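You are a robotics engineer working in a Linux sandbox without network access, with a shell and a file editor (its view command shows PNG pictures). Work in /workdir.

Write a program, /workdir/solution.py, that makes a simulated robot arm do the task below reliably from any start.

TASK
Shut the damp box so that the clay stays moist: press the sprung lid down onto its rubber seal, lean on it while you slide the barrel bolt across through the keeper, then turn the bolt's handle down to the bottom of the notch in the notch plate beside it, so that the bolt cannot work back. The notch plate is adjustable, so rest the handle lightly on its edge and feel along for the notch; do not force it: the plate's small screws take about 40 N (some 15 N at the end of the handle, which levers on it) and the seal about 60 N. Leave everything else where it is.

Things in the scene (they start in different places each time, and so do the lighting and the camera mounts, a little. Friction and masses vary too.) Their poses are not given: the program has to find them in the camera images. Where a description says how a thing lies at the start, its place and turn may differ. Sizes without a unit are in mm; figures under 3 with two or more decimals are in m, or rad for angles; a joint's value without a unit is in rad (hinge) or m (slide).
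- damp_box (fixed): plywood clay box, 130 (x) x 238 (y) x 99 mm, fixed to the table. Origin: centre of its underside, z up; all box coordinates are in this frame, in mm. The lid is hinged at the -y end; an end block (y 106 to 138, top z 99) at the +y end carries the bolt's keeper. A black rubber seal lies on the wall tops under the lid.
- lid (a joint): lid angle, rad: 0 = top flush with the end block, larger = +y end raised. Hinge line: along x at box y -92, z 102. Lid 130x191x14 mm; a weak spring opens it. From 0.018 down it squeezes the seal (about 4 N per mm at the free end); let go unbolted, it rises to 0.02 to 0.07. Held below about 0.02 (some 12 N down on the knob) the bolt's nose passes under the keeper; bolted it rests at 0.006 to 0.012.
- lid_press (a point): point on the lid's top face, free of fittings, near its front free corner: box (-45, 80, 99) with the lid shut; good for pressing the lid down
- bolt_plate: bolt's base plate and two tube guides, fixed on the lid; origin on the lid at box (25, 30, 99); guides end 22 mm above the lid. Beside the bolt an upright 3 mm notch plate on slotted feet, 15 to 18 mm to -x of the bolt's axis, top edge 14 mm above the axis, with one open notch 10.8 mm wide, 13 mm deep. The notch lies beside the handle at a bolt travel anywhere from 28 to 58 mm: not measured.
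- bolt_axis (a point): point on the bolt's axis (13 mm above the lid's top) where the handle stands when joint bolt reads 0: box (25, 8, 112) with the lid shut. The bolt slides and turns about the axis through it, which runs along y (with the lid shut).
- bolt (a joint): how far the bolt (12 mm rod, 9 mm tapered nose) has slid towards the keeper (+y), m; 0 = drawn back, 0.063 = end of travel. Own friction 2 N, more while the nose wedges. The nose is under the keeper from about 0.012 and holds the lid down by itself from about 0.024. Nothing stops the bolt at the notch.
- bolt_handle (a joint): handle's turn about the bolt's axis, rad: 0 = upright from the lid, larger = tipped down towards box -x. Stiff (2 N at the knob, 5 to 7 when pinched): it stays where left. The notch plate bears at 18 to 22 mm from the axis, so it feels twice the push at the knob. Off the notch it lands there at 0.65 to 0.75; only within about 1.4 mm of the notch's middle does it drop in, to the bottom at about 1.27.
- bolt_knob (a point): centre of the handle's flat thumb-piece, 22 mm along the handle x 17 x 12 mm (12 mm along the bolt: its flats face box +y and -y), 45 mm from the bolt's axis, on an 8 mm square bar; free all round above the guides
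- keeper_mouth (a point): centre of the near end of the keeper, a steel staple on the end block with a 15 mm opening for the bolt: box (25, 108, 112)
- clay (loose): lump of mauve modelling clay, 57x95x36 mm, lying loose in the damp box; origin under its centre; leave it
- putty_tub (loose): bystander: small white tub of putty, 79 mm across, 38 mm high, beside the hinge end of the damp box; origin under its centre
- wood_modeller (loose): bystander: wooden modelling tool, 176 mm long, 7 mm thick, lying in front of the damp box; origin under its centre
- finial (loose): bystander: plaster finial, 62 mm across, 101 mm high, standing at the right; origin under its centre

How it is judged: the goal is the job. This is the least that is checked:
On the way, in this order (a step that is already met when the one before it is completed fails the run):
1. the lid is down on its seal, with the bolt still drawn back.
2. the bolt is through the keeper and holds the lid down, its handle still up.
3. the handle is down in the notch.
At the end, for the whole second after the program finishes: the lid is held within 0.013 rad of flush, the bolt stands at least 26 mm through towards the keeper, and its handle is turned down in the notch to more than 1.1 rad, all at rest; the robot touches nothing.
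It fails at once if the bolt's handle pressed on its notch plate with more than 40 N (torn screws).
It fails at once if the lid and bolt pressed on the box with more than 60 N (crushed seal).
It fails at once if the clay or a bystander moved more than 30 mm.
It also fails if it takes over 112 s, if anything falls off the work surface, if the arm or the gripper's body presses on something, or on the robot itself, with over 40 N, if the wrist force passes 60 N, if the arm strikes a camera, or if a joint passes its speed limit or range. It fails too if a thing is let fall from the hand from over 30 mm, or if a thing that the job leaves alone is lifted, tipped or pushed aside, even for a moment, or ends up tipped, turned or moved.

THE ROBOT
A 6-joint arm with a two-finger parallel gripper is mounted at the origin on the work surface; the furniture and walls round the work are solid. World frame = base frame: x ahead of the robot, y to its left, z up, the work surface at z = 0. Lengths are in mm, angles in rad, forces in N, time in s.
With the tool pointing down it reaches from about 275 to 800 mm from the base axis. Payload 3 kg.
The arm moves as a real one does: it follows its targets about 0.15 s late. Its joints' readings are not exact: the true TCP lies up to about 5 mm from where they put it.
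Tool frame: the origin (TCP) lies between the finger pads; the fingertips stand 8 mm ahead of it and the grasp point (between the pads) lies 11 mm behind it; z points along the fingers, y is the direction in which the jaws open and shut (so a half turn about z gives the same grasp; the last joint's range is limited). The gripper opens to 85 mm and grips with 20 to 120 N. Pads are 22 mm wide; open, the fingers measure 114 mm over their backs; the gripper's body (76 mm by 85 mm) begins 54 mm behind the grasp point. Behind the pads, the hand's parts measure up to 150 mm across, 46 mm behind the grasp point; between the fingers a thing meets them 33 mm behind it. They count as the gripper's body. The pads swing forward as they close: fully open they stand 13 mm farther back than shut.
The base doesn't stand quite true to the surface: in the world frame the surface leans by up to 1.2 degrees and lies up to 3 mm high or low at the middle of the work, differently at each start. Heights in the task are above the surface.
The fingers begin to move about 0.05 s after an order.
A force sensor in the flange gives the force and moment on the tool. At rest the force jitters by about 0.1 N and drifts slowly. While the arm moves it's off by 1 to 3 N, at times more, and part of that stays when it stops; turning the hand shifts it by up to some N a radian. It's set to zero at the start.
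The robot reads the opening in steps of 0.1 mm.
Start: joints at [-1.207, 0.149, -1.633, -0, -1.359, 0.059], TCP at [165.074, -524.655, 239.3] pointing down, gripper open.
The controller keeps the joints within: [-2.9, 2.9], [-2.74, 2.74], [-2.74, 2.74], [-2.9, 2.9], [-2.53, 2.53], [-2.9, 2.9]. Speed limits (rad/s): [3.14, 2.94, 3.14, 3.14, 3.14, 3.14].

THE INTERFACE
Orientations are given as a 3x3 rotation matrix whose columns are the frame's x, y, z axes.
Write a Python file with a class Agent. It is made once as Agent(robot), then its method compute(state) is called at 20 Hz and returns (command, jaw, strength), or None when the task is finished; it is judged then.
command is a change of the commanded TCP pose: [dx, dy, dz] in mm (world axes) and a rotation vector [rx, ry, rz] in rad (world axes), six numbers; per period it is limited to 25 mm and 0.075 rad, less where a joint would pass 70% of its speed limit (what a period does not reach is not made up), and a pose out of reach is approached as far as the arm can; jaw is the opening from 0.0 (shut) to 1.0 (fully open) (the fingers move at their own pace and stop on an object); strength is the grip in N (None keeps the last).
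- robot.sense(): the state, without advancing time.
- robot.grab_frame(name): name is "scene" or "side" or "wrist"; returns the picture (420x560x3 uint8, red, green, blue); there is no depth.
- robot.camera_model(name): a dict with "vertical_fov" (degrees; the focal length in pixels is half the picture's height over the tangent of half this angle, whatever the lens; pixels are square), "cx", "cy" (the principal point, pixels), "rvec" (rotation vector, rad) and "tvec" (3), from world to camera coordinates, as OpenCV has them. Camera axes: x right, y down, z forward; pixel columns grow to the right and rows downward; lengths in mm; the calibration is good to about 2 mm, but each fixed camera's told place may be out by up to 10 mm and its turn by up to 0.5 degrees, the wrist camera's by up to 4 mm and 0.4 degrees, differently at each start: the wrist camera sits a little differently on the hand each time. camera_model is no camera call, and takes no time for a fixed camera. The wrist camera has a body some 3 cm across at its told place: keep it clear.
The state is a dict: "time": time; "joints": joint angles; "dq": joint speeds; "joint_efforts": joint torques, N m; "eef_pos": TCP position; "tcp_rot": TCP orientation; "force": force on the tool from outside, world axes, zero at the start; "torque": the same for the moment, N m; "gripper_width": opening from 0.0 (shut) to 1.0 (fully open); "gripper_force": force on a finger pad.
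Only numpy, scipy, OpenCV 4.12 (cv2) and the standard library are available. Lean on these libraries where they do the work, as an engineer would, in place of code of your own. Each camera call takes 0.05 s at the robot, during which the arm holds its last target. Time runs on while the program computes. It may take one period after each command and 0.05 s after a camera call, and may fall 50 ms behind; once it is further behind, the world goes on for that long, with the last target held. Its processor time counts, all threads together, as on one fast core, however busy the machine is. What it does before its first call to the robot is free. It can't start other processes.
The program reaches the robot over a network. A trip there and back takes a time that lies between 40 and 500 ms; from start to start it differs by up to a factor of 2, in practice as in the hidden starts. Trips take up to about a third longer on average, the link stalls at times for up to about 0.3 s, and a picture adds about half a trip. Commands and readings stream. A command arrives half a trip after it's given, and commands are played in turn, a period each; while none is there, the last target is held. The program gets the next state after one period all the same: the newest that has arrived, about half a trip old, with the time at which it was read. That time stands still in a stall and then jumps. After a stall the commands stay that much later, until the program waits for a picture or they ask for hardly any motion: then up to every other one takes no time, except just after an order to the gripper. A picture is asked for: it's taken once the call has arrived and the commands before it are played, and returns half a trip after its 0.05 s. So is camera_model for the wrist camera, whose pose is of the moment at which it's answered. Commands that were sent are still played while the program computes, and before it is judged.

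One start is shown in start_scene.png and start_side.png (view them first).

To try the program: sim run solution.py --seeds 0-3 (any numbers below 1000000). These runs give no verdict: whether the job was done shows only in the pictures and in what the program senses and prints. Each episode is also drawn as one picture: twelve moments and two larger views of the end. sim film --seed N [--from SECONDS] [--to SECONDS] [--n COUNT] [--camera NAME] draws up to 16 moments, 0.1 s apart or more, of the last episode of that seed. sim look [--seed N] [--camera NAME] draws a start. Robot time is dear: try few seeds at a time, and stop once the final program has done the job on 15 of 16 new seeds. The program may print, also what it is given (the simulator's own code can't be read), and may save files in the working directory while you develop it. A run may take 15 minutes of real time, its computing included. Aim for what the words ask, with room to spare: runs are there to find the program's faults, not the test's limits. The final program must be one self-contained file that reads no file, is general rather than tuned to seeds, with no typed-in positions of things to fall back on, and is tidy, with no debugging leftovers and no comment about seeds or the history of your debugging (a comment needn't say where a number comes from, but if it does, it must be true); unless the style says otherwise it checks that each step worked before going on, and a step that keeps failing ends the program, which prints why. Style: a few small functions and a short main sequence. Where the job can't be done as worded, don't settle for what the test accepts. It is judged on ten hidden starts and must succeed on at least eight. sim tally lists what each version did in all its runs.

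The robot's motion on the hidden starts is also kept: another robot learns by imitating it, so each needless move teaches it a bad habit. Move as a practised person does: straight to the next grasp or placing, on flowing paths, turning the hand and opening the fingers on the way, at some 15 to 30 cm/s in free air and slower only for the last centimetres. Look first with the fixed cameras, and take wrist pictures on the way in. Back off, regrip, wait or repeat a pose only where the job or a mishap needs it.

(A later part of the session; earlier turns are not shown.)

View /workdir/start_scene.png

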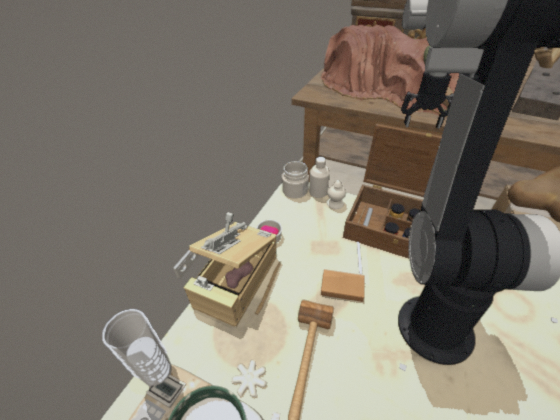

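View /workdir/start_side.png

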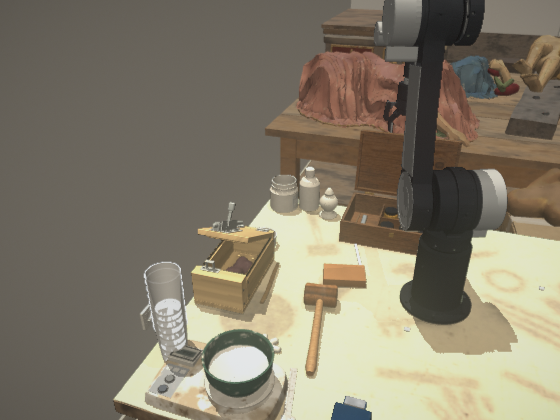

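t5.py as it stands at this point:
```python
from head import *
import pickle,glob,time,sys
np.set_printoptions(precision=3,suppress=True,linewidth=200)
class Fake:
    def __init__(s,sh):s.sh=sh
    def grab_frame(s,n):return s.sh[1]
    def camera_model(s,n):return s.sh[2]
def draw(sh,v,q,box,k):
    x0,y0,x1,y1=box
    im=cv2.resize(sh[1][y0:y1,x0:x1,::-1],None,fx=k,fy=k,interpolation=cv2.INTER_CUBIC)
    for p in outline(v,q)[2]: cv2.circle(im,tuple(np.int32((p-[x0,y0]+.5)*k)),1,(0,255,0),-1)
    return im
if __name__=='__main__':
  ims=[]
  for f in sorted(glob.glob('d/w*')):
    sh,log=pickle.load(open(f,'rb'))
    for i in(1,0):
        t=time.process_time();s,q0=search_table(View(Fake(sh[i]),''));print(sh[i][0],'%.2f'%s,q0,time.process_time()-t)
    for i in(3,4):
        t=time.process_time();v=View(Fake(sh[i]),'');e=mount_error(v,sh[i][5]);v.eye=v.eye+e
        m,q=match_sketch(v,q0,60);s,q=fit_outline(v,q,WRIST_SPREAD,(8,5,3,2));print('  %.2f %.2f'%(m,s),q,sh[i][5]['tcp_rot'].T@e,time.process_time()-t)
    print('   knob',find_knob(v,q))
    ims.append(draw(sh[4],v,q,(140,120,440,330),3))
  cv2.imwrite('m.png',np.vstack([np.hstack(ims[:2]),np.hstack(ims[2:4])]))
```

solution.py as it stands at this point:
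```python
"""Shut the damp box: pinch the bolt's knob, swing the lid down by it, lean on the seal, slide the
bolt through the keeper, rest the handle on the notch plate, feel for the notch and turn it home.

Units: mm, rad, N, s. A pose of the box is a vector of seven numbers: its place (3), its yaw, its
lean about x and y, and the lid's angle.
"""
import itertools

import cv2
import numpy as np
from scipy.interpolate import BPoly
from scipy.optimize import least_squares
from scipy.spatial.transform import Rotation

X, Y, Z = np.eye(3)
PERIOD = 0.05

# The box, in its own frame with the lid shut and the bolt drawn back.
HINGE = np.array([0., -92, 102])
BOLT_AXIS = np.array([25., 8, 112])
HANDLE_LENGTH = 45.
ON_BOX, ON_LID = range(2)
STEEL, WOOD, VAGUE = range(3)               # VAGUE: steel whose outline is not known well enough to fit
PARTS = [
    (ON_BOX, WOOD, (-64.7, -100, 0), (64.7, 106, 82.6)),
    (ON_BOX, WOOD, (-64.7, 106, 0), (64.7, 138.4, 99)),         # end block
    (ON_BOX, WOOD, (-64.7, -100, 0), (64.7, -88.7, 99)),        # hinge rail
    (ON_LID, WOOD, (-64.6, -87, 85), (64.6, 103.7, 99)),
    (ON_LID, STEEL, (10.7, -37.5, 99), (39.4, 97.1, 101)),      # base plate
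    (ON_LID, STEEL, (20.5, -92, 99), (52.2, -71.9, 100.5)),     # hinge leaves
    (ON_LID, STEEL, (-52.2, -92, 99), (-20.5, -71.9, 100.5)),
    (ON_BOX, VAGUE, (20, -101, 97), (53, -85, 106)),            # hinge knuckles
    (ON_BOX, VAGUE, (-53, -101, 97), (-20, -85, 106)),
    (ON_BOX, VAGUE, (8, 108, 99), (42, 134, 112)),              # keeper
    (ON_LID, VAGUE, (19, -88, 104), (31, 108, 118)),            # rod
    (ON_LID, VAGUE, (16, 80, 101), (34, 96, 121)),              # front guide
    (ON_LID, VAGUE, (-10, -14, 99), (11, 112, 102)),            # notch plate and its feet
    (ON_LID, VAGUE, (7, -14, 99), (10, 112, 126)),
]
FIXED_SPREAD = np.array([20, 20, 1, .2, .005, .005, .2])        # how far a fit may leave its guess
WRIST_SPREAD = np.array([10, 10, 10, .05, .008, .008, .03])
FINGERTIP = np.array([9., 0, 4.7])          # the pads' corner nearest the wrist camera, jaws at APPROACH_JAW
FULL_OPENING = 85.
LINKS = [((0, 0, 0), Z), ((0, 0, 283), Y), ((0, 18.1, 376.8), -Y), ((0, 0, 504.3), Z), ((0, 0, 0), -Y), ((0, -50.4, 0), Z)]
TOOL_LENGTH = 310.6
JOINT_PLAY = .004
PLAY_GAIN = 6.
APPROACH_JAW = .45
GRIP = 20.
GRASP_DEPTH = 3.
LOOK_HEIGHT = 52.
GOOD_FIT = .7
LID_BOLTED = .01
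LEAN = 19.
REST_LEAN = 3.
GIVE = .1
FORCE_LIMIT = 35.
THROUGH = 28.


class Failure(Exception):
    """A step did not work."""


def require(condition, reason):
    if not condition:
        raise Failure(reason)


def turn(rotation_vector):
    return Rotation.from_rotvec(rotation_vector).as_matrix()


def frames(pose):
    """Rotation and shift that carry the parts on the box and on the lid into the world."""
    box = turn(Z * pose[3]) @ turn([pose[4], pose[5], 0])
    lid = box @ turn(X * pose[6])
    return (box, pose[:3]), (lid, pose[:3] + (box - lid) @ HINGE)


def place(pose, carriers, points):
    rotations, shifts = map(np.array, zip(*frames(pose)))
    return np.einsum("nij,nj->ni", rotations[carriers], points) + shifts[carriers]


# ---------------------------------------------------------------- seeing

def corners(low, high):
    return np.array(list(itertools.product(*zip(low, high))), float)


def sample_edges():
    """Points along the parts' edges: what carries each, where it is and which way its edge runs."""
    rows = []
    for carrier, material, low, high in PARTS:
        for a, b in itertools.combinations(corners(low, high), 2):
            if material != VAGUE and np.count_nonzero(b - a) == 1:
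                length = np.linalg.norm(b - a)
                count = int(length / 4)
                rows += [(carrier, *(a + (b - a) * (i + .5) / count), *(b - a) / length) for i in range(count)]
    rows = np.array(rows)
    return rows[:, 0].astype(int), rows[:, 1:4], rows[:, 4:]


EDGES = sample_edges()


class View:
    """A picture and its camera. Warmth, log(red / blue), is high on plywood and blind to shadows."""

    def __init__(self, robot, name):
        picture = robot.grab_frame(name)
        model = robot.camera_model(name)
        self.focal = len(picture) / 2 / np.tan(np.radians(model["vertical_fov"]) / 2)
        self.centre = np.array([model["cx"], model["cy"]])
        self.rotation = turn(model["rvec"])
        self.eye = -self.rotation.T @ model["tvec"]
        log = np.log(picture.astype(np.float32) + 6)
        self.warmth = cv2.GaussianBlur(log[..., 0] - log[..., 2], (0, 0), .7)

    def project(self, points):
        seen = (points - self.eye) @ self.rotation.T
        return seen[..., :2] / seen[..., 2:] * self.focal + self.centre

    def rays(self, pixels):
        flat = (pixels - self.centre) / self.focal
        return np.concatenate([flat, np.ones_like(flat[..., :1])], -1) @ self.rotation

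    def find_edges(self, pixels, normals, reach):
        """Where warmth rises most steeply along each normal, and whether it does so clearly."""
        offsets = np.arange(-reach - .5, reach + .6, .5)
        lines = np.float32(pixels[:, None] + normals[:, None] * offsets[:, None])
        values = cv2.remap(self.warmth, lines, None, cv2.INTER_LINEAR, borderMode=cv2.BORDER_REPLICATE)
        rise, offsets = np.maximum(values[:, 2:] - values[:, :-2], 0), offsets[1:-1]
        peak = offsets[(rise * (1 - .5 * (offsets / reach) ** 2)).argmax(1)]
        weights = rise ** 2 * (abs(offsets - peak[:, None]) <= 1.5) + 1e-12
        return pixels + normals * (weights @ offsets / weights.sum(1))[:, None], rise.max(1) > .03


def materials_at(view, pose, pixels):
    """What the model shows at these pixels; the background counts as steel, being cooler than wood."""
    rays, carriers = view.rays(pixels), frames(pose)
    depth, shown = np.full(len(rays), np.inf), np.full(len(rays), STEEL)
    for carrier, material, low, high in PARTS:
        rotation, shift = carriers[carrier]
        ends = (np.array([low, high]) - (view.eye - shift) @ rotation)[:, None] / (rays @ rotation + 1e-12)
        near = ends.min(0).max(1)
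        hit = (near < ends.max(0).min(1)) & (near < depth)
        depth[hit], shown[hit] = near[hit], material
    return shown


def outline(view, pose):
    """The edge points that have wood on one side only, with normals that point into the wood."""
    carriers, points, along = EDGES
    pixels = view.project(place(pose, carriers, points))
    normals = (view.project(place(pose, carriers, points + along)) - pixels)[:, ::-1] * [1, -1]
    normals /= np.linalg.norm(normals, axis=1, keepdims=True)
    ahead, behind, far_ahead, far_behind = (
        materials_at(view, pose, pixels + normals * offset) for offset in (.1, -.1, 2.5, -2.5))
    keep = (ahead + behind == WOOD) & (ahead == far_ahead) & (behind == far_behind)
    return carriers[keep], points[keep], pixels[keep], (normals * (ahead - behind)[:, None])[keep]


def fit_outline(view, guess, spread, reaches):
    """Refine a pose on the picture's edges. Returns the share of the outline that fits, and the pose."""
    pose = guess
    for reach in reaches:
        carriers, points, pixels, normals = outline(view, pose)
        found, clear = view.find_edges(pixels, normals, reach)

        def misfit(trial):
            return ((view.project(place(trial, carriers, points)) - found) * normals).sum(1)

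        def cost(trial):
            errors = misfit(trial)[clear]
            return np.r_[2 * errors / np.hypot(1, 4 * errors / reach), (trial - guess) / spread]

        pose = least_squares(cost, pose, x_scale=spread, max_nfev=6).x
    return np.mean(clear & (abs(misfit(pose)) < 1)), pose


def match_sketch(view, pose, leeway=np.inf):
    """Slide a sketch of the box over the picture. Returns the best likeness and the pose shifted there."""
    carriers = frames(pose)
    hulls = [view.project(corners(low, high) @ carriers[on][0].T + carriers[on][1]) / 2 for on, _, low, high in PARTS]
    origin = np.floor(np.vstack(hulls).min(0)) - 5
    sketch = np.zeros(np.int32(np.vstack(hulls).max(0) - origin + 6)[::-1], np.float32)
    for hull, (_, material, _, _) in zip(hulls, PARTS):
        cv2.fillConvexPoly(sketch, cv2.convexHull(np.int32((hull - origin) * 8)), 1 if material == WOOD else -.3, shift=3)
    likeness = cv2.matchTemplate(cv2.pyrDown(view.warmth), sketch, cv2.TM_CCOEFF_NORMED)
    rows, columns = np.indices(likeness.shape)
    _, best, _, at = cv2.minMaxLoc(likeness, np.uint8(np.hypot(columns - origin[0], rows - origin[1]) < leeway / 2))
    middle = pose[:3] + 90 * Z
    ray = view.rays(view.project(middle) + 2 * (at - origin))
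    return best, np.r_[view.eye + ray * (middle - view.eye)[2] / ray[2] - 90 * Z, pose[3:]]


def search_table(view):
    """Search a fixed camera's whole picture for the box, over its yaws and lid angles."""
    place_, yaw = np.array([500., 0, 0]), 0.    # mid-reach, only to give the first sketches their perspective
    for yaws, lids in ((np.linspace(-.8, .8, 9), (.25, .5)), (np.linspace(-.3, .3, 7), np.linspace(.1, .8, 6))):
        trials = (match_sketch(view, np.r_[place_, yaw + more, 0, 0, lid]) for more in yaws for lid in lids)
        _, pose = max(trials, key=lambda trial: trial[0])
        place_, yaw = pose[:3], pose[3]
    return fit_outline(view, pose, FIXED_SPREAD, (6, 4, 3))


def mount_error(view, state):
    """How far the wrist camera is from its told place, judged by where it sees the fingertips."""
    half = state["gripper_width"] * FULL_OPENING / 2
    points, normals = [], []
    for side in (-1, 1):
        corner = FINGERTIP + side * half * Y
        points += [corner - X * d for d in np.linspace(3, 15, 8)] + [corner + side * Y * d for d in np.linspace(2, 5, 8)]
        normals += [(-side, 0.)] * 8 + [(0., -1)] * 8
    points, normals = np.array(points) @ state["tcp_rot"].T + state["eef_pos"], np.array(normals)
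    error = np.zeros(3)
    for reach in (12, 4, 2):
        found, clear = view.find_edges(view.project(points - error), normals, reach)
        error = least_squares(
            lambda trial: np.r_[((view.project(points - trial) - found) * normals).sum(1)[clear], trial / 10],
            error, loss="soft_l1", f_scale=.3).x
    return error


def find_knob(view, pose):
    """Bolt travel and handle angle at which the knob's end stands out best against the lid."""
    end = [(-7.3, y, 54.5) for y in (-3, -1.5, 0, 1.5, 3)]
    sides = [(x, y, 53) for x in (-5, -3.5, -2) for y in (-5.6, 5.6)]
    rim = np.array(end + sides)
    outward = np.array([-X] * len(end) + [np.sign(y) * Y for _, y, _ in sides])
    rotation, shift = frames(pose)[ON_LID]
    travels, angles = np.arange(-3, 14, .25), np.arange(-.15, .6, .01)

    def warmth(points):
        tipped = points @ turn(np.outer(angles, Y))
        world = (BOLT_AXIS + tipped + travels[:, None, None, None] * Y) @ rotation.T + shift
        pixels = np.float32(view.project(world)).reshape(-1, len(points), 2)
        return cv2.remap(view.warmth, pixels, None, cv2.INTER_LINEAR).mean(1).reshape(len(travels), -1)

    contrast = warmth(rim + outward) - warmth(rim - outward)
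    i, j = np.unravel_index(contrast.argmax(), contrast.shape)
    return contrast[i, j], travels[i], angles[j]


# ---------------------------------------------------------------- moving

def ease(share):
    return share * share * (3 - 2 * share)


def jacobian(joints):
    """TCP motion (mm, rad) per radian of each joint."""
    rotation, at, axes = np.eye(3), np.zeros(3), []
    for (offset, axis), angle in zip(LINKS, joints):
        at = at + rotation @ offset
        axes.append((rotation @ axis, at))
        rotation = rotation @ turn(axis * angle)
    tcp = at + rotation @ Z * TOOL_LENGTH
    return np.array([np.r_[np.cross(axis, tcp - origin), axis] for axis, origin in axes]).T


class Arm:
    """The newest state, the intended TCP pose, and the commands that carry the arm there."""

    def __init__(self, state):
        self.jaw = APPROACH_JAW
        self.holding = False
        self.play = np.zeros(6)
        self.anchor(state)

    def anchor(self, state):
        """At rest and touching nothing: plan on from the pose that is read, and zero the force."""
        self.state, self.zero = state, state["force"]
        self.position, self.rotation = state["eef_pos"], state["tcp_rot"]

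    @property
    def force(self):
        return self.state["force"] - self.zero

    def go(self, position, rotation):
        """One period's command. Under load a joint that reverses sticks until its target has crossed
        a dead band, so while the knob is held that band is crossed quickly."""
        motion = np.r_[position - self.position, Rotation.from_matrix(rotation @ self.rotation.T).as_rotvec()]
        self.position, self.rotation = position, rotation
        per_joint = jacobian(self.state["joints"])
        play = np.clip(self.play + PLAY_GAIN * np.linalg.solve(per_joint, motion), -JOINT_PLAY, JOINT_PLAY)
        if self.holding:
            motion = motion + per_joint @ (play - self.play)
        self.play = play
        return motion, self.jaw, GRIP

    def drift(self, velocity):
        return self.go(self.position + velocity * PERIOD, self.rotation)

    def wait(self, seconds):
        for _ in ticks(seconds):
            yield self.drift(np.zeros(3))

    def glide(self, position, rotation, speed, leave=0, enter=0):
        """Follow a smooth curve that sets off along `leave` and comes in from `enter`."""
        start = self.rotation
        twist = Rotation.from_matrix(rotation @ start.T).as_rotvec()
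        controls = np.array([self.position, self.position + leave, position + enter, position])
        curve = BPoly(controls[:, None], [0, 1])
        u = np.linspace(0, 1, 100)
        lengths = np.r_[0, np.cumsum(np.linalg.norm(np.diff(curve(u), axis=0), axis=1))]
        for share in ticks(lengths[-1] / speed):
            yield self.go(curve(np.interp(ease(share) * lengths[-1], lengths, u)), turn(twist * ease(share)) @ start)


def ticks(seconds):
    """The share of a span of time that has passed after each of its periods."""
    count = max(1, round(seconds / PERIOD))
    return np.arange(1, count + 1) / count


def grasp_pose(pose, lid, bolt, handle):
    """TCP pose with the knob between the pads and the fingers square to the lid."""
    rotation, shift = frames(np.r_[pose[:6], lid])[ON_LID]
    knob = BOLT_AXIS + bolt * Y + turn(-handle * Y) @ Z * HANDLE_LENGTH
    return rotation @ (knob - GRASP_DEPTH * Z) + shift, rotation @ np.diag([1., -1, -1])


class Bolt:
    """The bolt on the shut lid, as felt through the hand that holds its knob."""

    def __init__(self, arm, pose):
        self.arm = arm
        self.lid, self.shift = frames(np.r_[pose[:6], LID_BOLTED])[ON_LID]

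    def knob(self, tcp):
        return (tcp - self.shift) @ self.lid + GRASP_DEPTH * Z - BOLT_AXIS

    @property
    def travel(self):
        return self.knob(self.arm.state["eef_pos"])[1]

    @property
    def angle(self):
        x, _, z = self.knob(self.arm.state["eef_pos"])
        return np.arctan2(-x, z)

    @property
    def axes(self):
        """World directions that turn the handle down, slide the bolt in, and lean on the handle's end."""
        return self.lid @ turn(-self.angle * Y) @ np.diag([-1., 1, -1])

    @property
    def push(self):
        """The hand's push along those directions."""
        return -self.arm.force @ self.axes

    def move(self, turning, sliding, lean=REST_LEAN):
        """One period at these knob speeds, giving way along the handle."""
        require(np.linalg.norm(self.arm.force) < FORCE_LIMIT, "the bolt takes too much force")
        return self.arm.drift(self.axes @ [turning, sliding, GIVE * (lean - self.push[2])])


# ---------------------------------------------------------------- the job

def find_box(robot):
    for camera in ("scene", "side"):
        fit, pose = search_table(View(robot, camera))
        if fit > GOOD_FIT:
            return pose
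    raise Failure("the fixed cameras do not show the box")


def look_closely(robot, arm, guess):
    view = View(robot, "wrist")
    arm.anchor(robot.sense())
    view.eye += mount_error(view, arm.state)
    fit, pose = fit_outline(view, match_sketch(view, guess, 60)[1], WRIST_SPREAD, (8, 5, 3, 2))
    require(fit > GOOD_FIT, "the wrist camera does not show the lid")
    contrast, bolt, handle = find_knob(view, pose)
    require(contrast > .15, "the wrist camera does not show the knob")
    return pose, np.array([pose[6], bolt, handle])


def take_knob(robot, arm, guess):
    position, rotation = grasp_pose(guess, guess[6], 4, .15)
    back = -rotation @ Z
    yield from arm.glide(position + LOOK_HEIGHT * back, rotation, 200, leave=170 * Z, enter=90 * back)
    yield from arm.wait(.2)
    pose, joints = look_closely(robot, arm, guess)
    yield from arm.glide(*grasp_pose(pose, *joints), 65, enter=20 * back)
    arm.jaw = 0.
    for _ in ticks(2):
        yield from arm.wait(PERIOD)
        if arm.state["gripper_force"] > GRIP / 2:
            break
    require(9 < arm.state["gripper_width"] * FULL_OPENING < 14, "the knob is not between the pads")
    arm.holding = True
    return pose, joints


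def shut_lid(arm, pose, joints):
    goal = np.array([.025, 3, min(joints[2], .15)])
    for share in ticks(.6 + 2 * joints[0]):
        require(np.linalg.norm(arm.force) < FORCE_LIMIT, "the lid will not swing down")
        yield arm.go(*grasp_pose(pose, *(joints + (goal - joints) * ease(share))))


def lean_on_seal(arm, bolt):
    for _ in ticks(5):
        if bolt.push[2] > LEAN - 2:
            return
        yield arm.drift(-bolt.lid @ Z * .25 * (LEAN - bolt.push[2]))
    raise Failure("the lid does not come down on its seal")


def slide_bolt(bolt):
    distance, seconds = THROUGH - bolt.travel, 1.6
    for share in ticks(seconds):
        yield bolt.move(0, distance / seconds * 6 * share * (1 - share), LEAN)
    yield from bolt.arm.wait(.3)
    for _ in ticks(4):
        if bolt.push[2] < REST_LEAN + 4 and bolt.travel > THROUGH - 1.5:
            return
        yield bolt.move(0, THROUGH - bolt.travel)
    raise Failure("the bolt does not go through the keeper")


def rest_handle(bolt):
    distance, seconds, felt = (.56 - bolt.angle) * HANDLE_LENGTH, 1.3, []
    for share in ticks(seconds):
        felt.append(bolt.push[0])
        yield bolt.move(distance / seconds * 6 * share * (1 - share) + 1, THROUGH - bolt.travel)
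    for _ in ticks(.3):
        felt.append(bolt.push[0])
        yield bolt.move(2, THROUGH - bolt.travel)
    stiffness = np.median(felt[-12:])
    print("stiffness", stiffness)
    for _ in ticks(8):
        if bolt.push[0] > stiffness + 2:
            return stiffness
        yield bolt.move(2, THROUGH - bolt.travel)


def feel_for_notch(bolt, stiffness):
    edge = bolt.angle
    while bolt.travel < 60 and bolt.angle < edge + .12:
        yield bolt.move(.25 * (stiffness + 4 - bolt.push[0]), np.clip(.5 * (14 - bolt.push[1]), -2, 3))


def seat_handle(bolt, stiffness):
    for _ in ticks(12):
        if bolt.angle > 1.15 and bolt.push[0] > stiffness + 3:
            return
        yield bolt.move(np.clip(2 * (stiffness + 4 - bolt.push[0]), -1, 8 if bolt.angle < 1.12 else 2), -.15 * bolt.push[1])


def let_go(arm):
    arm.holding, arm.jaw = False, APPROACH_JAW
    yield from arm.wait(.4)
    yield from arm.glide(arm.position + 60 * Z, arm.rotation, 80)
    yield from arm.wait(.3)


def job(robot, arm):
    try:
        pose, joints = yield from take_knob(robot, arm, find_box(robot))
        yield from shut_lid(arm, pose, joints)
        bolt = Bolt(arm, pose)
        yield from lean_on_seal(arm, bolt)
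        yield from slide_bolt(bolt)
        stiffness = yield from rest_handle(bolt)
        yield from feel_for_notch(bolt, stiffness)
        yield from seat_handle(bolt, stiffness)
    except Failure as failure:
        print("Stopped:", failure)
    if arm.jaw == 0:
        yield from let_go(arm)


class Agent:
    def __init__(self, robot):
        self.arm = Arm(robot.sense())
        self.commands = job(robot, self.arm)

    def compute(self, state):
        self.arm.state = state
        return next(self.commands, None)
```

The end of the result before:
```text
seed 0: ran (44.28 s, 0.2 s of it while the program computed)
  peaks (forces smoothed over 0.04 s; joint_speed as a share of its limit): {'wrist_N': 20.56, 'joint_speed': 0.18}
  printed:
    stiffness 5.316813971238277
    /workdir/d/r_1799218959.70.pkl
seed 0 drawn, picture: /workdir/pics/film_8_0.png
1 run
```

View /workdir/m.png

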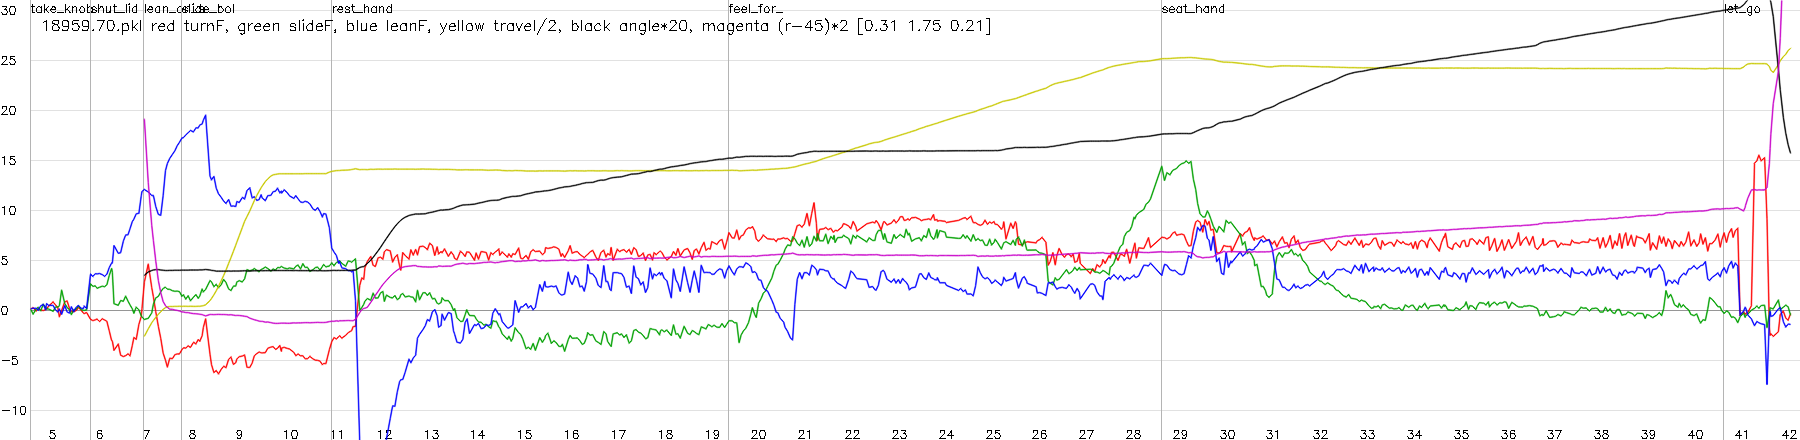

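```bash
cd /workdir; sim film --seed 0 --from 6 --to 43 --n 16 --camera wrist; cat > jt.py <<'E'
import pickle,glob,sys,numpy as np
from solution import *
np.set_printoptions(precision=1,suppress=True,linewidth=250,floatmode='fixed',sign=' ')
sh,log,keep=pickle.load(open(sorted(glob.glob('d/r_*'))[int(sys.argv[1])],'rb'));q0=None;B=frames(keep['pose'])[0][0]
for l in log[::int(sys.argv[4])]:
    st=l['st']
    if float(sys.argv[2])<st['time']<float(sys.argv[3]):
        if q0 is None:q0=st['joints']
        J=jacobian(st['joints']);e=np.linalg.solve(J,np.r_[l['p']-st['eef_pos'],Rotation.from_matrix(l['R']@st['tcp_rot'].T).as_rotvec()])
        print(l['tag'][:6],'%.2f'%st['time'],'e',e[:5]*1e3,'q',(st['joints']-q0)[:5]*1e3,'tau',(st['joint_efforts']+J[:3].T@l['F']/1e3)[:5],'F',l['F']@B,'M',st['torque']@B*100,'w%.1f %.0f'%(st['gripper_width']*85,st['gripper_force']))
E
python3 jt.py -1 5.4 13.2 3
```

```text
picture: /workdir/pics/part_0_0.png
take_k 5.47 e [ 3.2  5.2 -5.0  2.5 11.1] q [ 0.0  0.0  0.0  0.0  0.0] tau [ 10.9   3.4   9.8   3.5   2.1] F [-0.0 -0.1  0.3] M [-30.2  17.9  11.8] w38.3 0
take_k 5.63 e [ 0.1  0.1 -0.6  0.3  1.6] q [ 3.1  5.2 -4.3  2.2  9.5] tau [ 11.3   3.0   9.1   3.6   2.0] F [-0.3 -0.0  0.2] M [-29.2  17.9  11.5] w26.2 0
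shut_l 5.78 e [ 1.2 -0.1 -0.3 -1.3  1.0] q [ 3.3  5.5 -4.6  2.4 10.7] tau [ 10.4   3.0   9.2   3.0   2.2] F [-0.9 -2.7  3.6] M [-66.8  36.2  12.8] w11.5 24
shut_l 5.92 e [ 18.8   1.0  -0.4 -21.9   7.8] q [ 3.2  5.5 -4.6  2.4 10.7] tau [ 10.6   3.0   8.7   3.3   2.4] F [-0.9 -2.2  3.7] M [-64.0  36.0  14.4] w11.5 24
shut_l 6.08 e [ 52.1   3.0  -0.7 -61.1  20.9] q [ 3.2  5.5 -4.6  2.4 10.6] tau [ 10.6   3.2   8.0   3.4   2.7] F [-1.0 -2.4  3.4] M [-66.3  37.4  13.6] w11.5 24
shut_l 6.23 e [  93.6    6.2   -1.1 -111.5   37.0] q [ 4.6  5.4 -4.6  1.9 11.4] tau [15.4  5.1  6.9 -5.5  2.4] F [-3.0 -4.2  4.8] M [-90.3  67.1  28.4] w11.5 25
shut_l 6.38 e [ 125.9   12.5   -0.9 -148.8   48.2] q [ 18.6   5.6  -4.5 -17.0  15.8] tau [16.7  9.5  7.2 -4.7  2.8] F [-3.4 -0.5  5.7] M [-1.5 85.7 39.8] w11.5 24
shut_l 6.53 e [ 137.7   20.5    1.0 -166.4   47.3] q [ 49.8   9.4  -4.5 -54.5  26.0] tau [16.7  7.7  8.5 -5.5  2.5] F [-4.5 -1.4  7.5] M [  2.4  93.1  38.8] w11.5 25
shut_l 6.67 e [ 134.1   28.8    4.3 -165.9   38.8] q [  87.5   15.8   -4.5 -100.5   36.9] tau [16.6  8.6 12.5 -5.2  2.7] F [-3.5 -0.2  8.9] M [  3.3  85.2  32.7] w11.5 25
shut_l 6.82 e [ 112.3   32.7    8.0 -142.1   24.5] q [ 129.1   25.7   -4.5 -152.5   47.4] tau [15.4  8.9 18.9 -5.1  2.5] F [-1.4 -0.1  9.7] M [-2.0 47.6 23.1] w11.5 25
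lean_o 6.93 e [  81.8   29.4   10.3 -104.5   12.1] q [ 162.5   35.9   -4.4 -195.5   54.6] tau [14.5  7.5 26.8 -4.7  2.3] F [  0.7   0.8  12.4] M [-8.8  3.0 16.6] w11.5 26
lean_o 7.12 e [ 33.7  16.0   9.6 -42.2   2.4] q [ 208.8   54.0   -2.1 -256.7   59.5] tau [12.1  4.9 30.2 -4.2  1.8] F [-1.0 -0.7 11.5] M [-53.0  16.3  14.4] w11.5 26
lean_o 7.28 e [ 9.2  5.5  5.7 -9.5  2.4] q [ 232.9   65.6    1.9 -289.2   59.3] tau [10.0  1.4 30.1 -3.5  1.0] F [-4.6 -1.9  8.7] M [-81.1 117.3  12.4] w11.5 26
lean_o 7.42 e [ 1.1  1.9  3.8  0.5  2.9] q [ 241.0   69.5    3.6 -299.1   59.1] tau [10.4  2.1 29.4 -3.8 -0.0] F [-8.5 -2.3 13.3] M [-73.7 188.9   9.7] w11.5 26
lean_o 7.58 e [-0.3  1.6  3.6  2.4  3.2] q [ 242.4   70.0    3.6 -301.0   59.1] tau [11.4  3.7 26.1 -4.0  0.7] F [-7.5 -2.1 14.7] M [-70.1 181.0  10.6] w11.5 26
slide_ 7.73 e [-0.2  1.5  3.7  2.6  3.3] q [ 242.5   70.2    3.6 -301.2   59.1] tau [11.6  3.4 21.6 -4.0  1.2] F [-7.3 -1.6 16.1] M [-65.1 174.6  10.9] w11.5 26
slide_ 7.87 e [ 2.5  2.4  4.6  2.5  3.4] q [ 242.5   70.3    3.7 -301.2   59.2] tau [11.4  3.6 19.1 -4.0  1.5] F [-7.0 -1.6 16.7] M [-61.1 169.6  11.0] w11.5 26
slide_ 8.03 e [ 7.3  3.9  6.4  2.5  3.5] q [ 242.6   70.5    3.6 -301.2   59.2] tau [11.4  3.6 17.8 -4.0  1.7] F [-6.9 -1.7 17.2] M [-60.5 165.1  11.3] w11.5 27
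slide_ 8.17 e [ 13.4   6.0   8.7   2.5   3.6] q [ 242.8   70.6    3.7 -301.2   59.2] tau [11.9  3.7 22.4 -4.3  1.9] F [-6.2 -2.3 17.7] M [-76.0 149.5  12.1] w11.5 27
slide_ 8.33 e [ 18.7   7.8  10.5   2.4   3.9] q [ 244.9   71.5    4.7 -301.2   59.2] tau [12.0  5.4 30.0 -4.4  1.8] F [-7.0 -3.1 12.3] M [-80.9 172.1  10.1] w11.5 26
slide_ 8.47 e [ 22.6   8.8  11.3   2.2   4.2] q [ 248.7   73.5    6.8 -301.2   59.1] tau [12.3  4.1 30.0 -4.3  1.5] F [-8.3 -2.7 10.8] M [-79.5 182.9  11.9] w11.5 26
slide_ 8.62 e [ 24.0   9.6  11.9   2.1   4.6] q [ 254.9   75.9    9.4 -301.2   59.1] tau [12.0  4.5 30.2 -4.7  1.6] F [-7.6 -3.2  9.6] M [-79.7 185.0  11.9] w11.5 26
slide_ 8.78 e [ 23.5   9.8  11.8   2.0   5.0] q [ 262.3   78.7   12.3 -301.2   59.2] tau [12.4  4.3 30.7 -4.6  2.2] F [-6.6 -2.1  9.3] M [-82.4 172.4  12.5] w11.5 26
slide_ 8.91 e [ 22.9   9.9  11.7   1.8   5.3] q [ 268.6   81.2   14.9 -301.2   59.2] tau [12.1  4.1 30.3 -4.8  2.1] F [-6.9 -3.0  9.7] M [-79.6 165.2  12.8] w11.5 26
slide_ 9.07 e [ 18.5   8.4  10.0   1.8   5.6] q [ 277.0   84.7   18.5 -301.2   59.2] tau [11.7  3.9 30.1 -5.2  2.4] F [-6.6 -3.3 10.0] M [-85.0 157.0  11.4] w11.5 26
slide_ 9.23 e [ 12.9   6.2   7.9   3.4   5.9] q [ 284.2   87.8   21.4 -302.9   59.1] tau [11.8  3.9 30.0 -4.1  2.2] F [-7.4 -4.1 10.0] M [-110.7  167.8    9.8] w11.5 26
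slide_ 9.38 e [ 7.1  3.7  5.4  3.3  5.9] q [ 290.0   90.5   24.0 -302.9   59.2] tau [11.7  3.2 30.4 -4.2  2.8] F [-6.3 -4.0 10.0] M [-116.3  156.2   11.1] w11.5 26
slide_ 9.52 e [ 3.2  1.9  3.6  3.3  5.9] q [ 293.8   92.3   25.8 -302.9   59.2] tau [11.4  3.2 29.8 -4.5  2.8] F [-6.3 -4.4  9.9] M [-115.9  152.8    9.3] w11.5 26
slide_ 9.68 e [ 0.8  0.6  2.5  3.3  5.8] q [ 296.4   93.6   27.0 -302.9   59.2] tau [11.0  2.7 30.0 -4.5  3.1] F [-5.9 -4.2 10.9] M [-110.5  149.1   10.2] w11.5 26
slide_ 9.82 e [ 0.6  0.2  2.5  3.3  5.5] q [ 296.9   93.8   27.2 -302.9   59.2] tau [11.2  3.1 29.9 -4.6  3.2] F [-5.8 -4.4 10.8] M [-110.9  147.9    8.8] w11.5 26
slide_ 9.92 e [ 0.8  0.1  2.6  3.3  5.2] q [ 296.9   93.8   27.2 -302.9   59.2] tau [11.3  3.1 30.0 -4.5  3.1] F [-6.0 -4.4 11.0] M [-112.3  148.2    9.2] w11.5 26
slide_ 10.12 e [ 1.0 -0.0  2.7  3.2  5.0] q [ 296.9   93.8   27.3 -302.9   59.2] tau [12.2  0.3 30.0 -4.4  2.1] F [-6.3 -4.3 10.1] M [-115.0  152.6    9.7] w11.5 26
slide_ 10.27 e [ 1.2 -0.1  2.9  3.2  4.7] q [ 296.9   93.8   27.3 -302.9   59.2] tau [12.8 -3.2 30.0 -4.4  1.1] F [-6.6 -4.2  9.7] M [-115.9  156.4   11.1] w11.5 26
slide_ 10.42 e [ 1.4 -0.3  3.0  3.2  4.5] q [ 296.9   93.8   27.3 -302.9   59.2] tau [13.3 -7.3 30.2 -4.4 -0.2] F [-6.9 -4.4  9.6] M [-112.3  159.3   13.0] w11.5 26
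slide_ 10.58 e [ 1.6 -0.3  3.1  3.2  4.2] q [ 296.9   93.8   27.3 -302.9   59.2] tau [ 13.9 -11.1  30.1  -4.4  -1.4] F [-6.8 -4.4  8.8] M [-113.4  164.7   12.0] w11.5 26
slide_ 10.73 e [ 1.8 -0.5  3.2  3.2  4.1] q [ 296.9   93.8   27.4 -302.9   59.1] tau [ 14.4 -14.2  30.0  -4.3  -2.4] F [-7.2 -4.5  8.0] M [-114.0  167.2   13.6] w11.5 26
slide_ 10.88 e [ 1.4 -0.5  3.2  3.2  3.8] q [ 297.5   93.8   27.5 -302.9   59.2] tau [ 11.2 -17.3  30.3  -4.5  -2.2] F [-5.5 -4.5  7.3] M [-118.7  135.8   11.9] w11.5 26
rest_h 11.03 e [ 1.6 -2.7  0.7  3.2  4.0] q [ 298.1   93.9   27.6 -302.9   59.3] tau [ 11.3 -19.7  30.2  -4.7  -2.0] F [-3.9 -4.9  4.8] M [-121.6  108.4   10.9] w11.5 26
rest_h 11.15 e [ 3.0 -7.0 -4.3  3.2  4.8] q [ 298.3   93.9   27.6 -302.9   59.3] tau [ 11.5 -21.2  30.1  -4.6  -2.0] F [-3.5 -4.7  3.6] M [-124.7  103.5   10.3] w11.5 26
rest_h 11.33 e [  4.9 -12.7 -11.0   3.2   5.9] q [ 298.6   93.9   27.6 -302.9   59.4] tau [ 11.6 -38.0  15.1  -4.8  -1.6] F [-2.8 -4.9  3.4] M [-126.3   86.9    9.0] w11.5 26
rest_h 11.44 e [  6.8 -19.0 -18.7   3.2   7.1] q [ 299.1   93.7   27.6 -302.9   59.4] tau [ 11.7 -46.4   4.7  -5.0  -0.3] F [-1.8 -5.2  0.6] M [-130.0   70.9    8.3] w11.5 25
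rest_h 11.62 e [  7.2 -18.0 -20.1   5.8   4.7] q [ 301.1   86.7   21.1 -305.5   63.8] tau [ 11.5 -40.2   6.3  -3.8   2.4] F [  7.8  -0.4 -20.7] M [ -45.7 -126.4   10.7] w11.5 22
rest_h 11.77 e [  7.8 -17.0 -21.0   6.3   3.4] q [ 302.9   80.4   14.8 -306.1   67.1] tau [ 11.6 -42.0   7.0  -4.2   2.8] F [ 10.1  -0.8 -17.7] M [ -50.4 -157.5    6.4] w11.5 23
rest_h 11.93 e [  7.3 -14.4 -20.1   6.7   3.7] q [ 305.1   73.7    8.1 -306.5   68.6] tau [ 11.7 -41.5   7.0  -4.1   2.6] F [  9.7  -1.1 -13.7] M [ -60.1 -159.1    4.4] w11.5 23
rest_h 12.06 e [  6.2 -10.6 -17.2   7.0   3.7] q [ 307.2   67.8    1.7 -306.8   70.0] tau [ 11.9 -40.5   7.5  -3.9   2.9] F [ 10.2  -0.8 -11.1] M [ -67.2 -161.5    4.0] w11.5 23
rest_h 12.23 e [  3.8  -4.1 -10.2   7.3   2.5] q [ 309.9   61.0   -6.2 -307.0   71.8] tau [ 12.0 -39.8   7.6  -3.8   2.6] F [ 8.2 -1.2 -6.9] M [ -72.3 -138.7    3.7] w11.5 23
rest_h 12.38 e [ 2.2  0.1 -5.5  7.4  1.6] q [ 311.7   56.6  -11.7 -307.1   73.3] tau [ 12.1 -39.0   7.6  -3.7   2.4] F [ 7.1 -1.2 -4.5] M [ -74.2 -121.1    2.7] w11.5 23
rest_h 12.50 e [ 1.4  2.0 -3.5  7.4  1.3] q [ 312.6   54.5  -14.5 -307.2   74.2] tau [ 11.6 -38.3   8.5  -3.9   2.6] F [ 7.7 -1.3 -3.1] M [ -75.3 -126.4    3.6] w11.5 23
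rest_h 12.68 e [ 1.0  2.8 -2.7  7.4  1.5] q [ 313.1   53.4  -16.1 -307.1   74.5] tau [ 11.7 -39.0   7.9  -3.9   2.8] F [ 7.1 -1.3 -1.7] M [ -66.0 -114.5    4.3] w11.5 23
rest_h 12.81 e [ 1.0  2.9 -2.9  7.5  1.3] q [ 313.2   53.0  -16.6 -307.2   75.1] tau [ 12.0 -39.3   8.4  -3.8   2.8] F [ 6.8 -1.1  0.8] M [ -78.3 -108.9    5.5] w11.5 24
rest_h 12.97 e [ 1.0  3.0 -3.0  7.5  1.3] q [ 313.4   52.5  -17.4 -307.2   75.6] tau [ 11.8 -39.1   8.1  -3.8   2.5] F [ 5.8 -1.5  2.0] M [-75.0 -89.6   3.7] w11.5 24
rest_h 13.13 e [ 0.9  2.9 -3.1  7.4  1.7] q [ 313.6   52.1  -18.1 -307.1   75.6] tau [ 11.8 -38.9   7.7  -3.5   2.6] F [ 4.8 -1.2  2.7] M [-69.1 -76.3   3.5] w11.5 24
```

View /workdir/pics/part_0_0.png

View /workdir/pics/film_8_0.png

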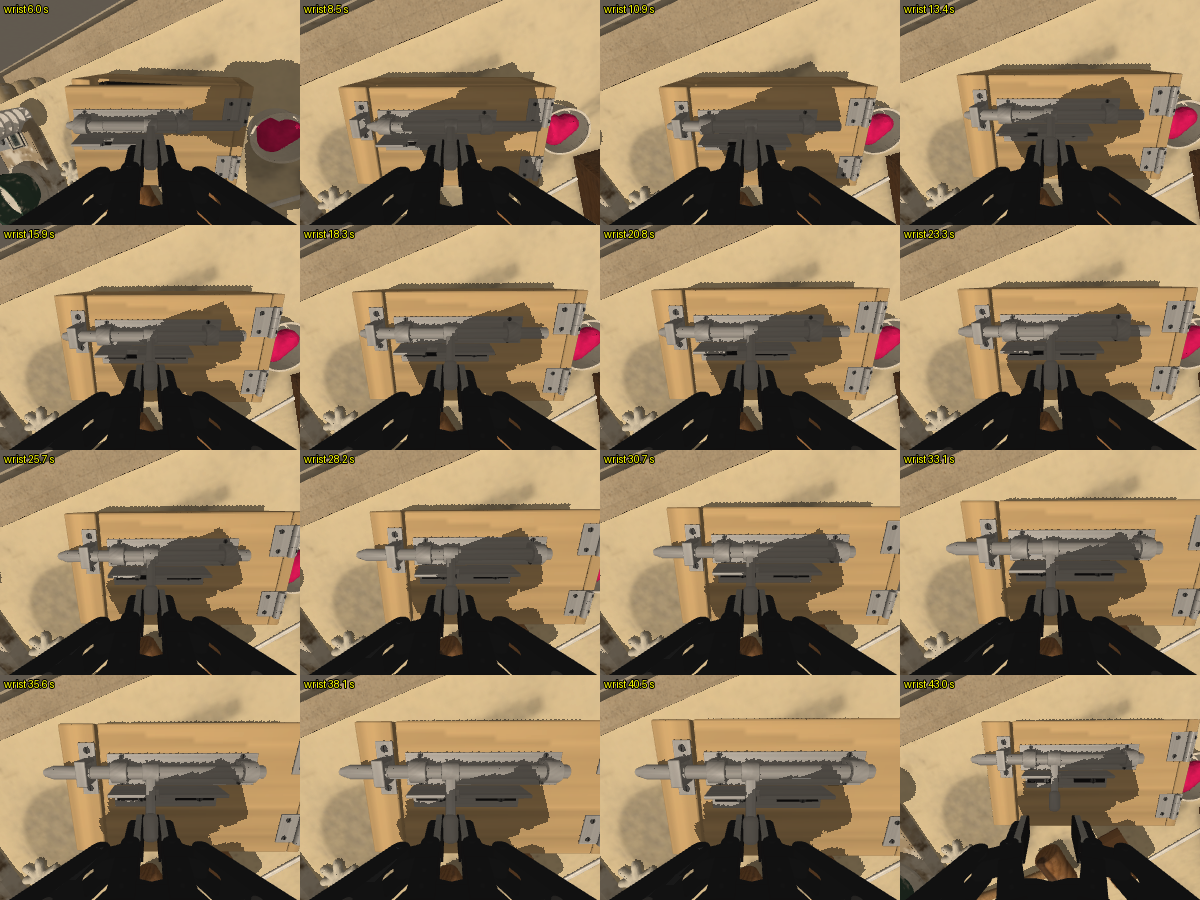

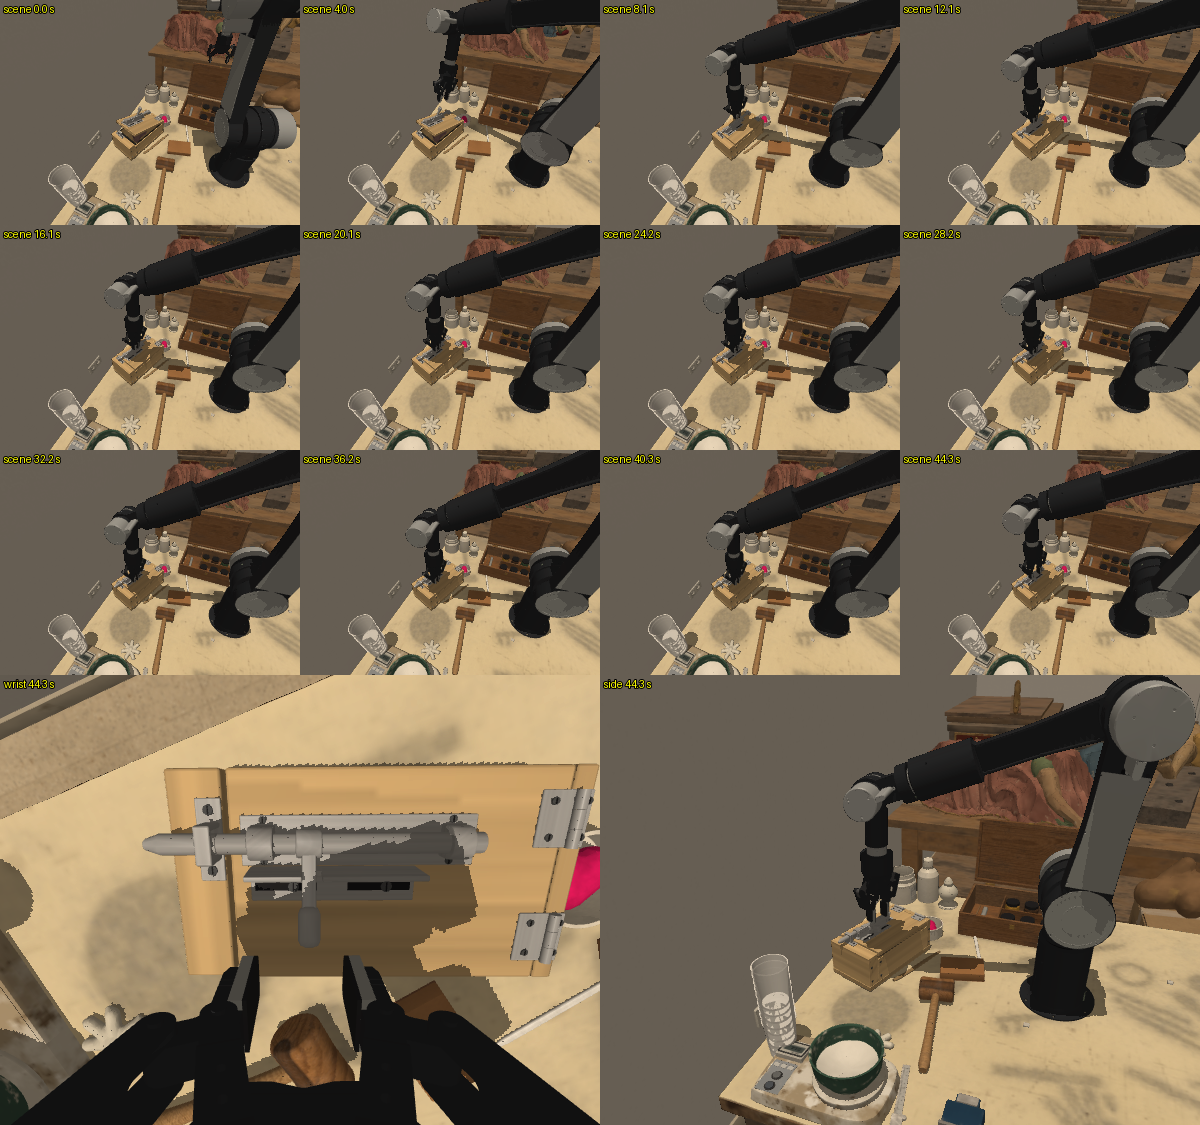

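```bash
cd /workdir; cat > endstate.py <<'E'
from solution import *
import solution,pickle,glob,sys,inspect
from t5 import Fake
np.set_printoptions(precision=3,suppress=True,linewidth=200)
src=inspect.getsource(find_knob).replace("np.arange(-3, 14, .25), np.arange(-.15, .6, .01)","np.arange(20, 64, .25), np.arange(.5, 1.5, .01)")
exec(src)
def end(f):
    sh,log,keep=pickle.load(open(f,'rb'));v=View(Fake(sh[-1]),'');w=[s for s in sh if s[0]=='wrist'][0]
    v.eye+=sh[-1][5]['tcp_rot']@w[5]['tcp_rot'].T@mount_error(View(Fake(w),''),w[5])
    fit,q=fit_outline(v,np.r_[keep['pose'][:6],.01],WRIST_SPREAD*[1,1,1,1,1,1,.1],(6,4,2))
    print(f[-12:],'fit %.2f'%fit,q-np.r_[keep['pose'][:6],0],np.array(find_knob(v,q)),'start',keep['joints'])
    return sh[-1][1][100:330,90:440,::-1]
fs=sorted(glob.glob('d/r_*'));ims=[end(fs[int(a)]) for a in sys.argv[1:]]
ims+=[ims[0]*0]*(-len(ims)%4)
cv2.imwrite('e.png',np.vstack([np.hstack(ims[i:i+4]) for i in range(0,len(ims),4)]))
E
python3 endstate.py -1; python3 jt.py -1 39.5 44 2
```

```text
18959.70.pkl fit 0.89 [-0.359 -1.153  1.516  0.001 -0.002  0.001  0.01 ] [ 0.313 50.     0.79 ] start [0.307 1.75  0.21 ]
seat_h 39.52 e [  0.6  10.5   1.2  14.0   8.7] q [ 0.0  0.0  0.0  0.0  0.0] tau [ 11.2   5.2   7.1   3.2   2.2] F [-2.1 -1.7  7.1] M [-57.3  34.1   3.7] w11.5 27
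seat_h 39.61 e [  0.5  10.6   1.2  13.9   8.8] q [ 0.0  0.2 -0.2  0.0  0.3] tau [ 11.7   5.0   7.4   3.4   2.4] F [-2.2 -0.6  7.3] M [-46.4  40.3   5.7] w11.5 27
seat_h 39.71 e [  0.6  10.7   1.2  13.9   8.9] q [ 0.0  0.3 -0.4  0.1  0.7] tau [ 11.8   5.3   7.1   3.4   2.3] F [-2.5 -0.8  6.7] M [-42.1  43.4   6.7] w11.5 27
seat_h 39.80 e [  0.6  10.7   1.2  13.9   9.0] q [ 0.0  0.5 -0.6  0.1  1.1] tau [ 11.8   5.6   6.7   3.6   2.2] F [-3.0 -0.6  6.8] M [-41.1  44.8   6.0] w11.5 28
seat_h 39.91 e [  0.6  10.7   1.2  13.9   9.0] q [ 0.0  0.7 -0.9  0.1  1.5] tau [ 11.9   4.9   7.3   3.8   2.2] F [-3.3 -0.1  8.2] M [-28.0  54.9   8.0] w11.5 28
seat_h 40.02 e [  0.7  10.6   1.2  13.9   8.9] q [ 0.0  1.0 -1.2  0.1  2.0] tau [ 12.5   5.3   6.9   4.1   2.1] F [-3.8  0.4  7.5] M [-21.3  57.9   7.2] w11.5 28
seat_h 40.13 e [  0.7  10.6   1.3  13.9   8.9] q [ 0.0  1.2 -1.4  0.1  2.5] tau [ 12.8   5.3   7.1   4.2   2.4] F [-3.7  0.9  7.2] M [-16.8  61.1   7.4] w11.5 28
seat_h 40.22 e [  0.8  10.7   1.2  13.9   9.0] q [ 0.0  1.4 -1.6  0.1  2.8] tau [ 12.9   5.2   7.0   4.2   2.2] F [-3.9  0.9  7.0] M [-16.6  63.8   6.1] w11.5 28
seat_h 40.32 e [  0.9  10.7   1.2  13.7   9.1] q [ 0.0  1.6 -1.8  0.3  3.2] tau [ 12.3   5.8   6.7   3.4   2.5] F [-2.6 -0.2  6.2] M [-29.1  48.5   4.9] w11.5 28
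seat_h 40.41 e [  0.9  10.7   1.2  13.3   9.1] q [-0.0  1.8 -2.1  0.7  3.7] tau [ 12.1   5.4   6.9   3.1   2.2] F [-2.8 -1.2  6.9] M [-55.9  41.1   4.2] w11.5 28
seat_h 40.53 e [  0.9  10.7   1.3  13.3   9.0] q [ 0.0  2.1 -2.3  0.7  4.2] tau [ 12.7   5.1   7.2   3.4   2.3] F [-3.2 -0.5  7.9] M [-38.0  52.0   7.3] w11.5 28
seat_h 40.62 e [  0.9  10.8   1.2  13.3   9.1] q [ 0.0  2.3 -2.5  0.7  4.5] tau [ 13.1   5.2   7.1   3.5   2.2] F [-3.4 -0.1  7.3] M [-32.8  55.0   8.9] w11.5 28
let_go 40.72 e [  0.9  10.6   1.4  13.3   8.8] q [ 0.0  2.5 -2.7  0.8  4.9] tau [ 13.1   5.6   6.8   3.6   2.4] F [-3.3 -0.0  7.0] M [-30.6  54.4   6.4] w11.5 28
let_go 40.83 e [  0.9  10.3   1.6  13.3   8.4] q [ 0.0  2.7 -2.9  0.8  5.3] tau [ 13.5   5.2   6.9   3.9   2.2] F [-4.4  0.6  8.5] M [-24.0  68.4   7.6] w11.5 28
let_go 40.91 e [  0.9  10.1   1.8  13.3   8.0] q [ 0.0  2.9 -3.1  0.8  5.7] tau [ 13.6   5.1   7.2   3.9   2.3] F [-4.2  0.7  8.2] M [-21.2  69.2   7.1] w11.5 28
let_go 41.01 e [  0.9   9.9   2.1  13.3   7.3] q [ 0.0  3.2 -3.3  0.8  6.3] tau [ 12.8   7.8   5.7   3.6   3.3] F [ 0.4  0.6 -0.5] M [-12.1  17.7   4.9] w12.9 0
let_go 41.12 e [ 1.0  4.1  5.3 10.8 -2.2] q [-0.0  4.8 -4.0  3.2  9.2] tau [ 13.3   8.0   7.5   3.3   2.1] F [-0.3  0.7 -0.4] M [-14.6  20.5   6.0] w28.5 0
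let_go 41.17 e [  1.0  -8.7  11.7   8.5 -19.9] q [-0.0  6.6 -4.0  5.1  9.5] tau [ 13.3   5.8   8.7   2.8   2.5] F [ 0.5  0.4 -0.2] M [-14.3  18.8   4.2] w37.0 0
let_go 41.32 e [  1.0 -27.4  20.3   6.9 -44.7] q [ 0.0  9.8 -3.8  6.3 10.0] tau [ 13.1   1.2  17.0   2.7   2.7] F [ 1.4 -0.4 14.7] M [-58.9   3.5   6.5] w38.3 8
let_go 41.41 e [  1.0 -44.8  30.3   6.3 -72.0] q [-0.0  9.9 -3.8  6.3 10.0] tau [ 13.2   0.9  17.7   2.6   2.4] F [ 1.1 -0.4 15.5] M [-60.8   7.0   6.7] w38.3 8
let_go 41.53 e [  1.0 -61.5  39.9   5.7 -98.3] q [-0.0  9.9 -3.8  6.3 10.0] tau [ 13.0 -29.7  25.8   2.5  -1.7] F [ 1.3 -0.7 15.3] M [-60.1   6.1   5.3] w38.3 8
let_go 41.63 e [   1.0  -73.2   47.4    5.2 -113.2] q [-0.0  8.4 -3.3  6.4  3.6] tau [ 13.7 -51.3  31.5   3.1  -3.8] F [ 0.8  0.4 -1.7] M [-13.0  16.9   4.9] w38.3 0
let_go 41.67 e [   1.0  -78.5   51.8    4.9 -117.9] q [ 0.0  6.2 -2.6  6.4 -4.1] tau [ 13.6 -55.1  35.3   3.3  -3.2] F [ 0.5 -0.2 -2.4] M [-16.2  19.8   4.8] w38.3 0
let_go 41.83 e [  1.0 -49.4  38.8   5.0 -76.3] q [ -0.0 -17.7  16.0   6.4 -46.2] tau [ 14.2 -42.5  29.4   3.8  -3.2] F [-0.9 -1.0 -1.9] M [-14.7  21.6   4.7] w38.3 0
let_go 41.93 e [  1.0 -27.3  25.3   5.0 -46.8] q [ -0.0 -36.5  32.1   6.4 -74.9] tau [ 14.6 -36.8  29.4   3.8  -2.3] F [ 0.9 -0.3 -0.7] M [-16.5  19.2   4.2] w38.3 0
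let_go 42.03 e [  0.3 -12.5  14.4   4.1 -23.2] q [  0.7 -49.9  44.0   7.2 -98.1] tau [ 11.2 -33.5  28.4   2.9  -2.1] F [ 0.3 -0.4 -1.6] M [-15.2  20.2   6.6] w38.3 0
```

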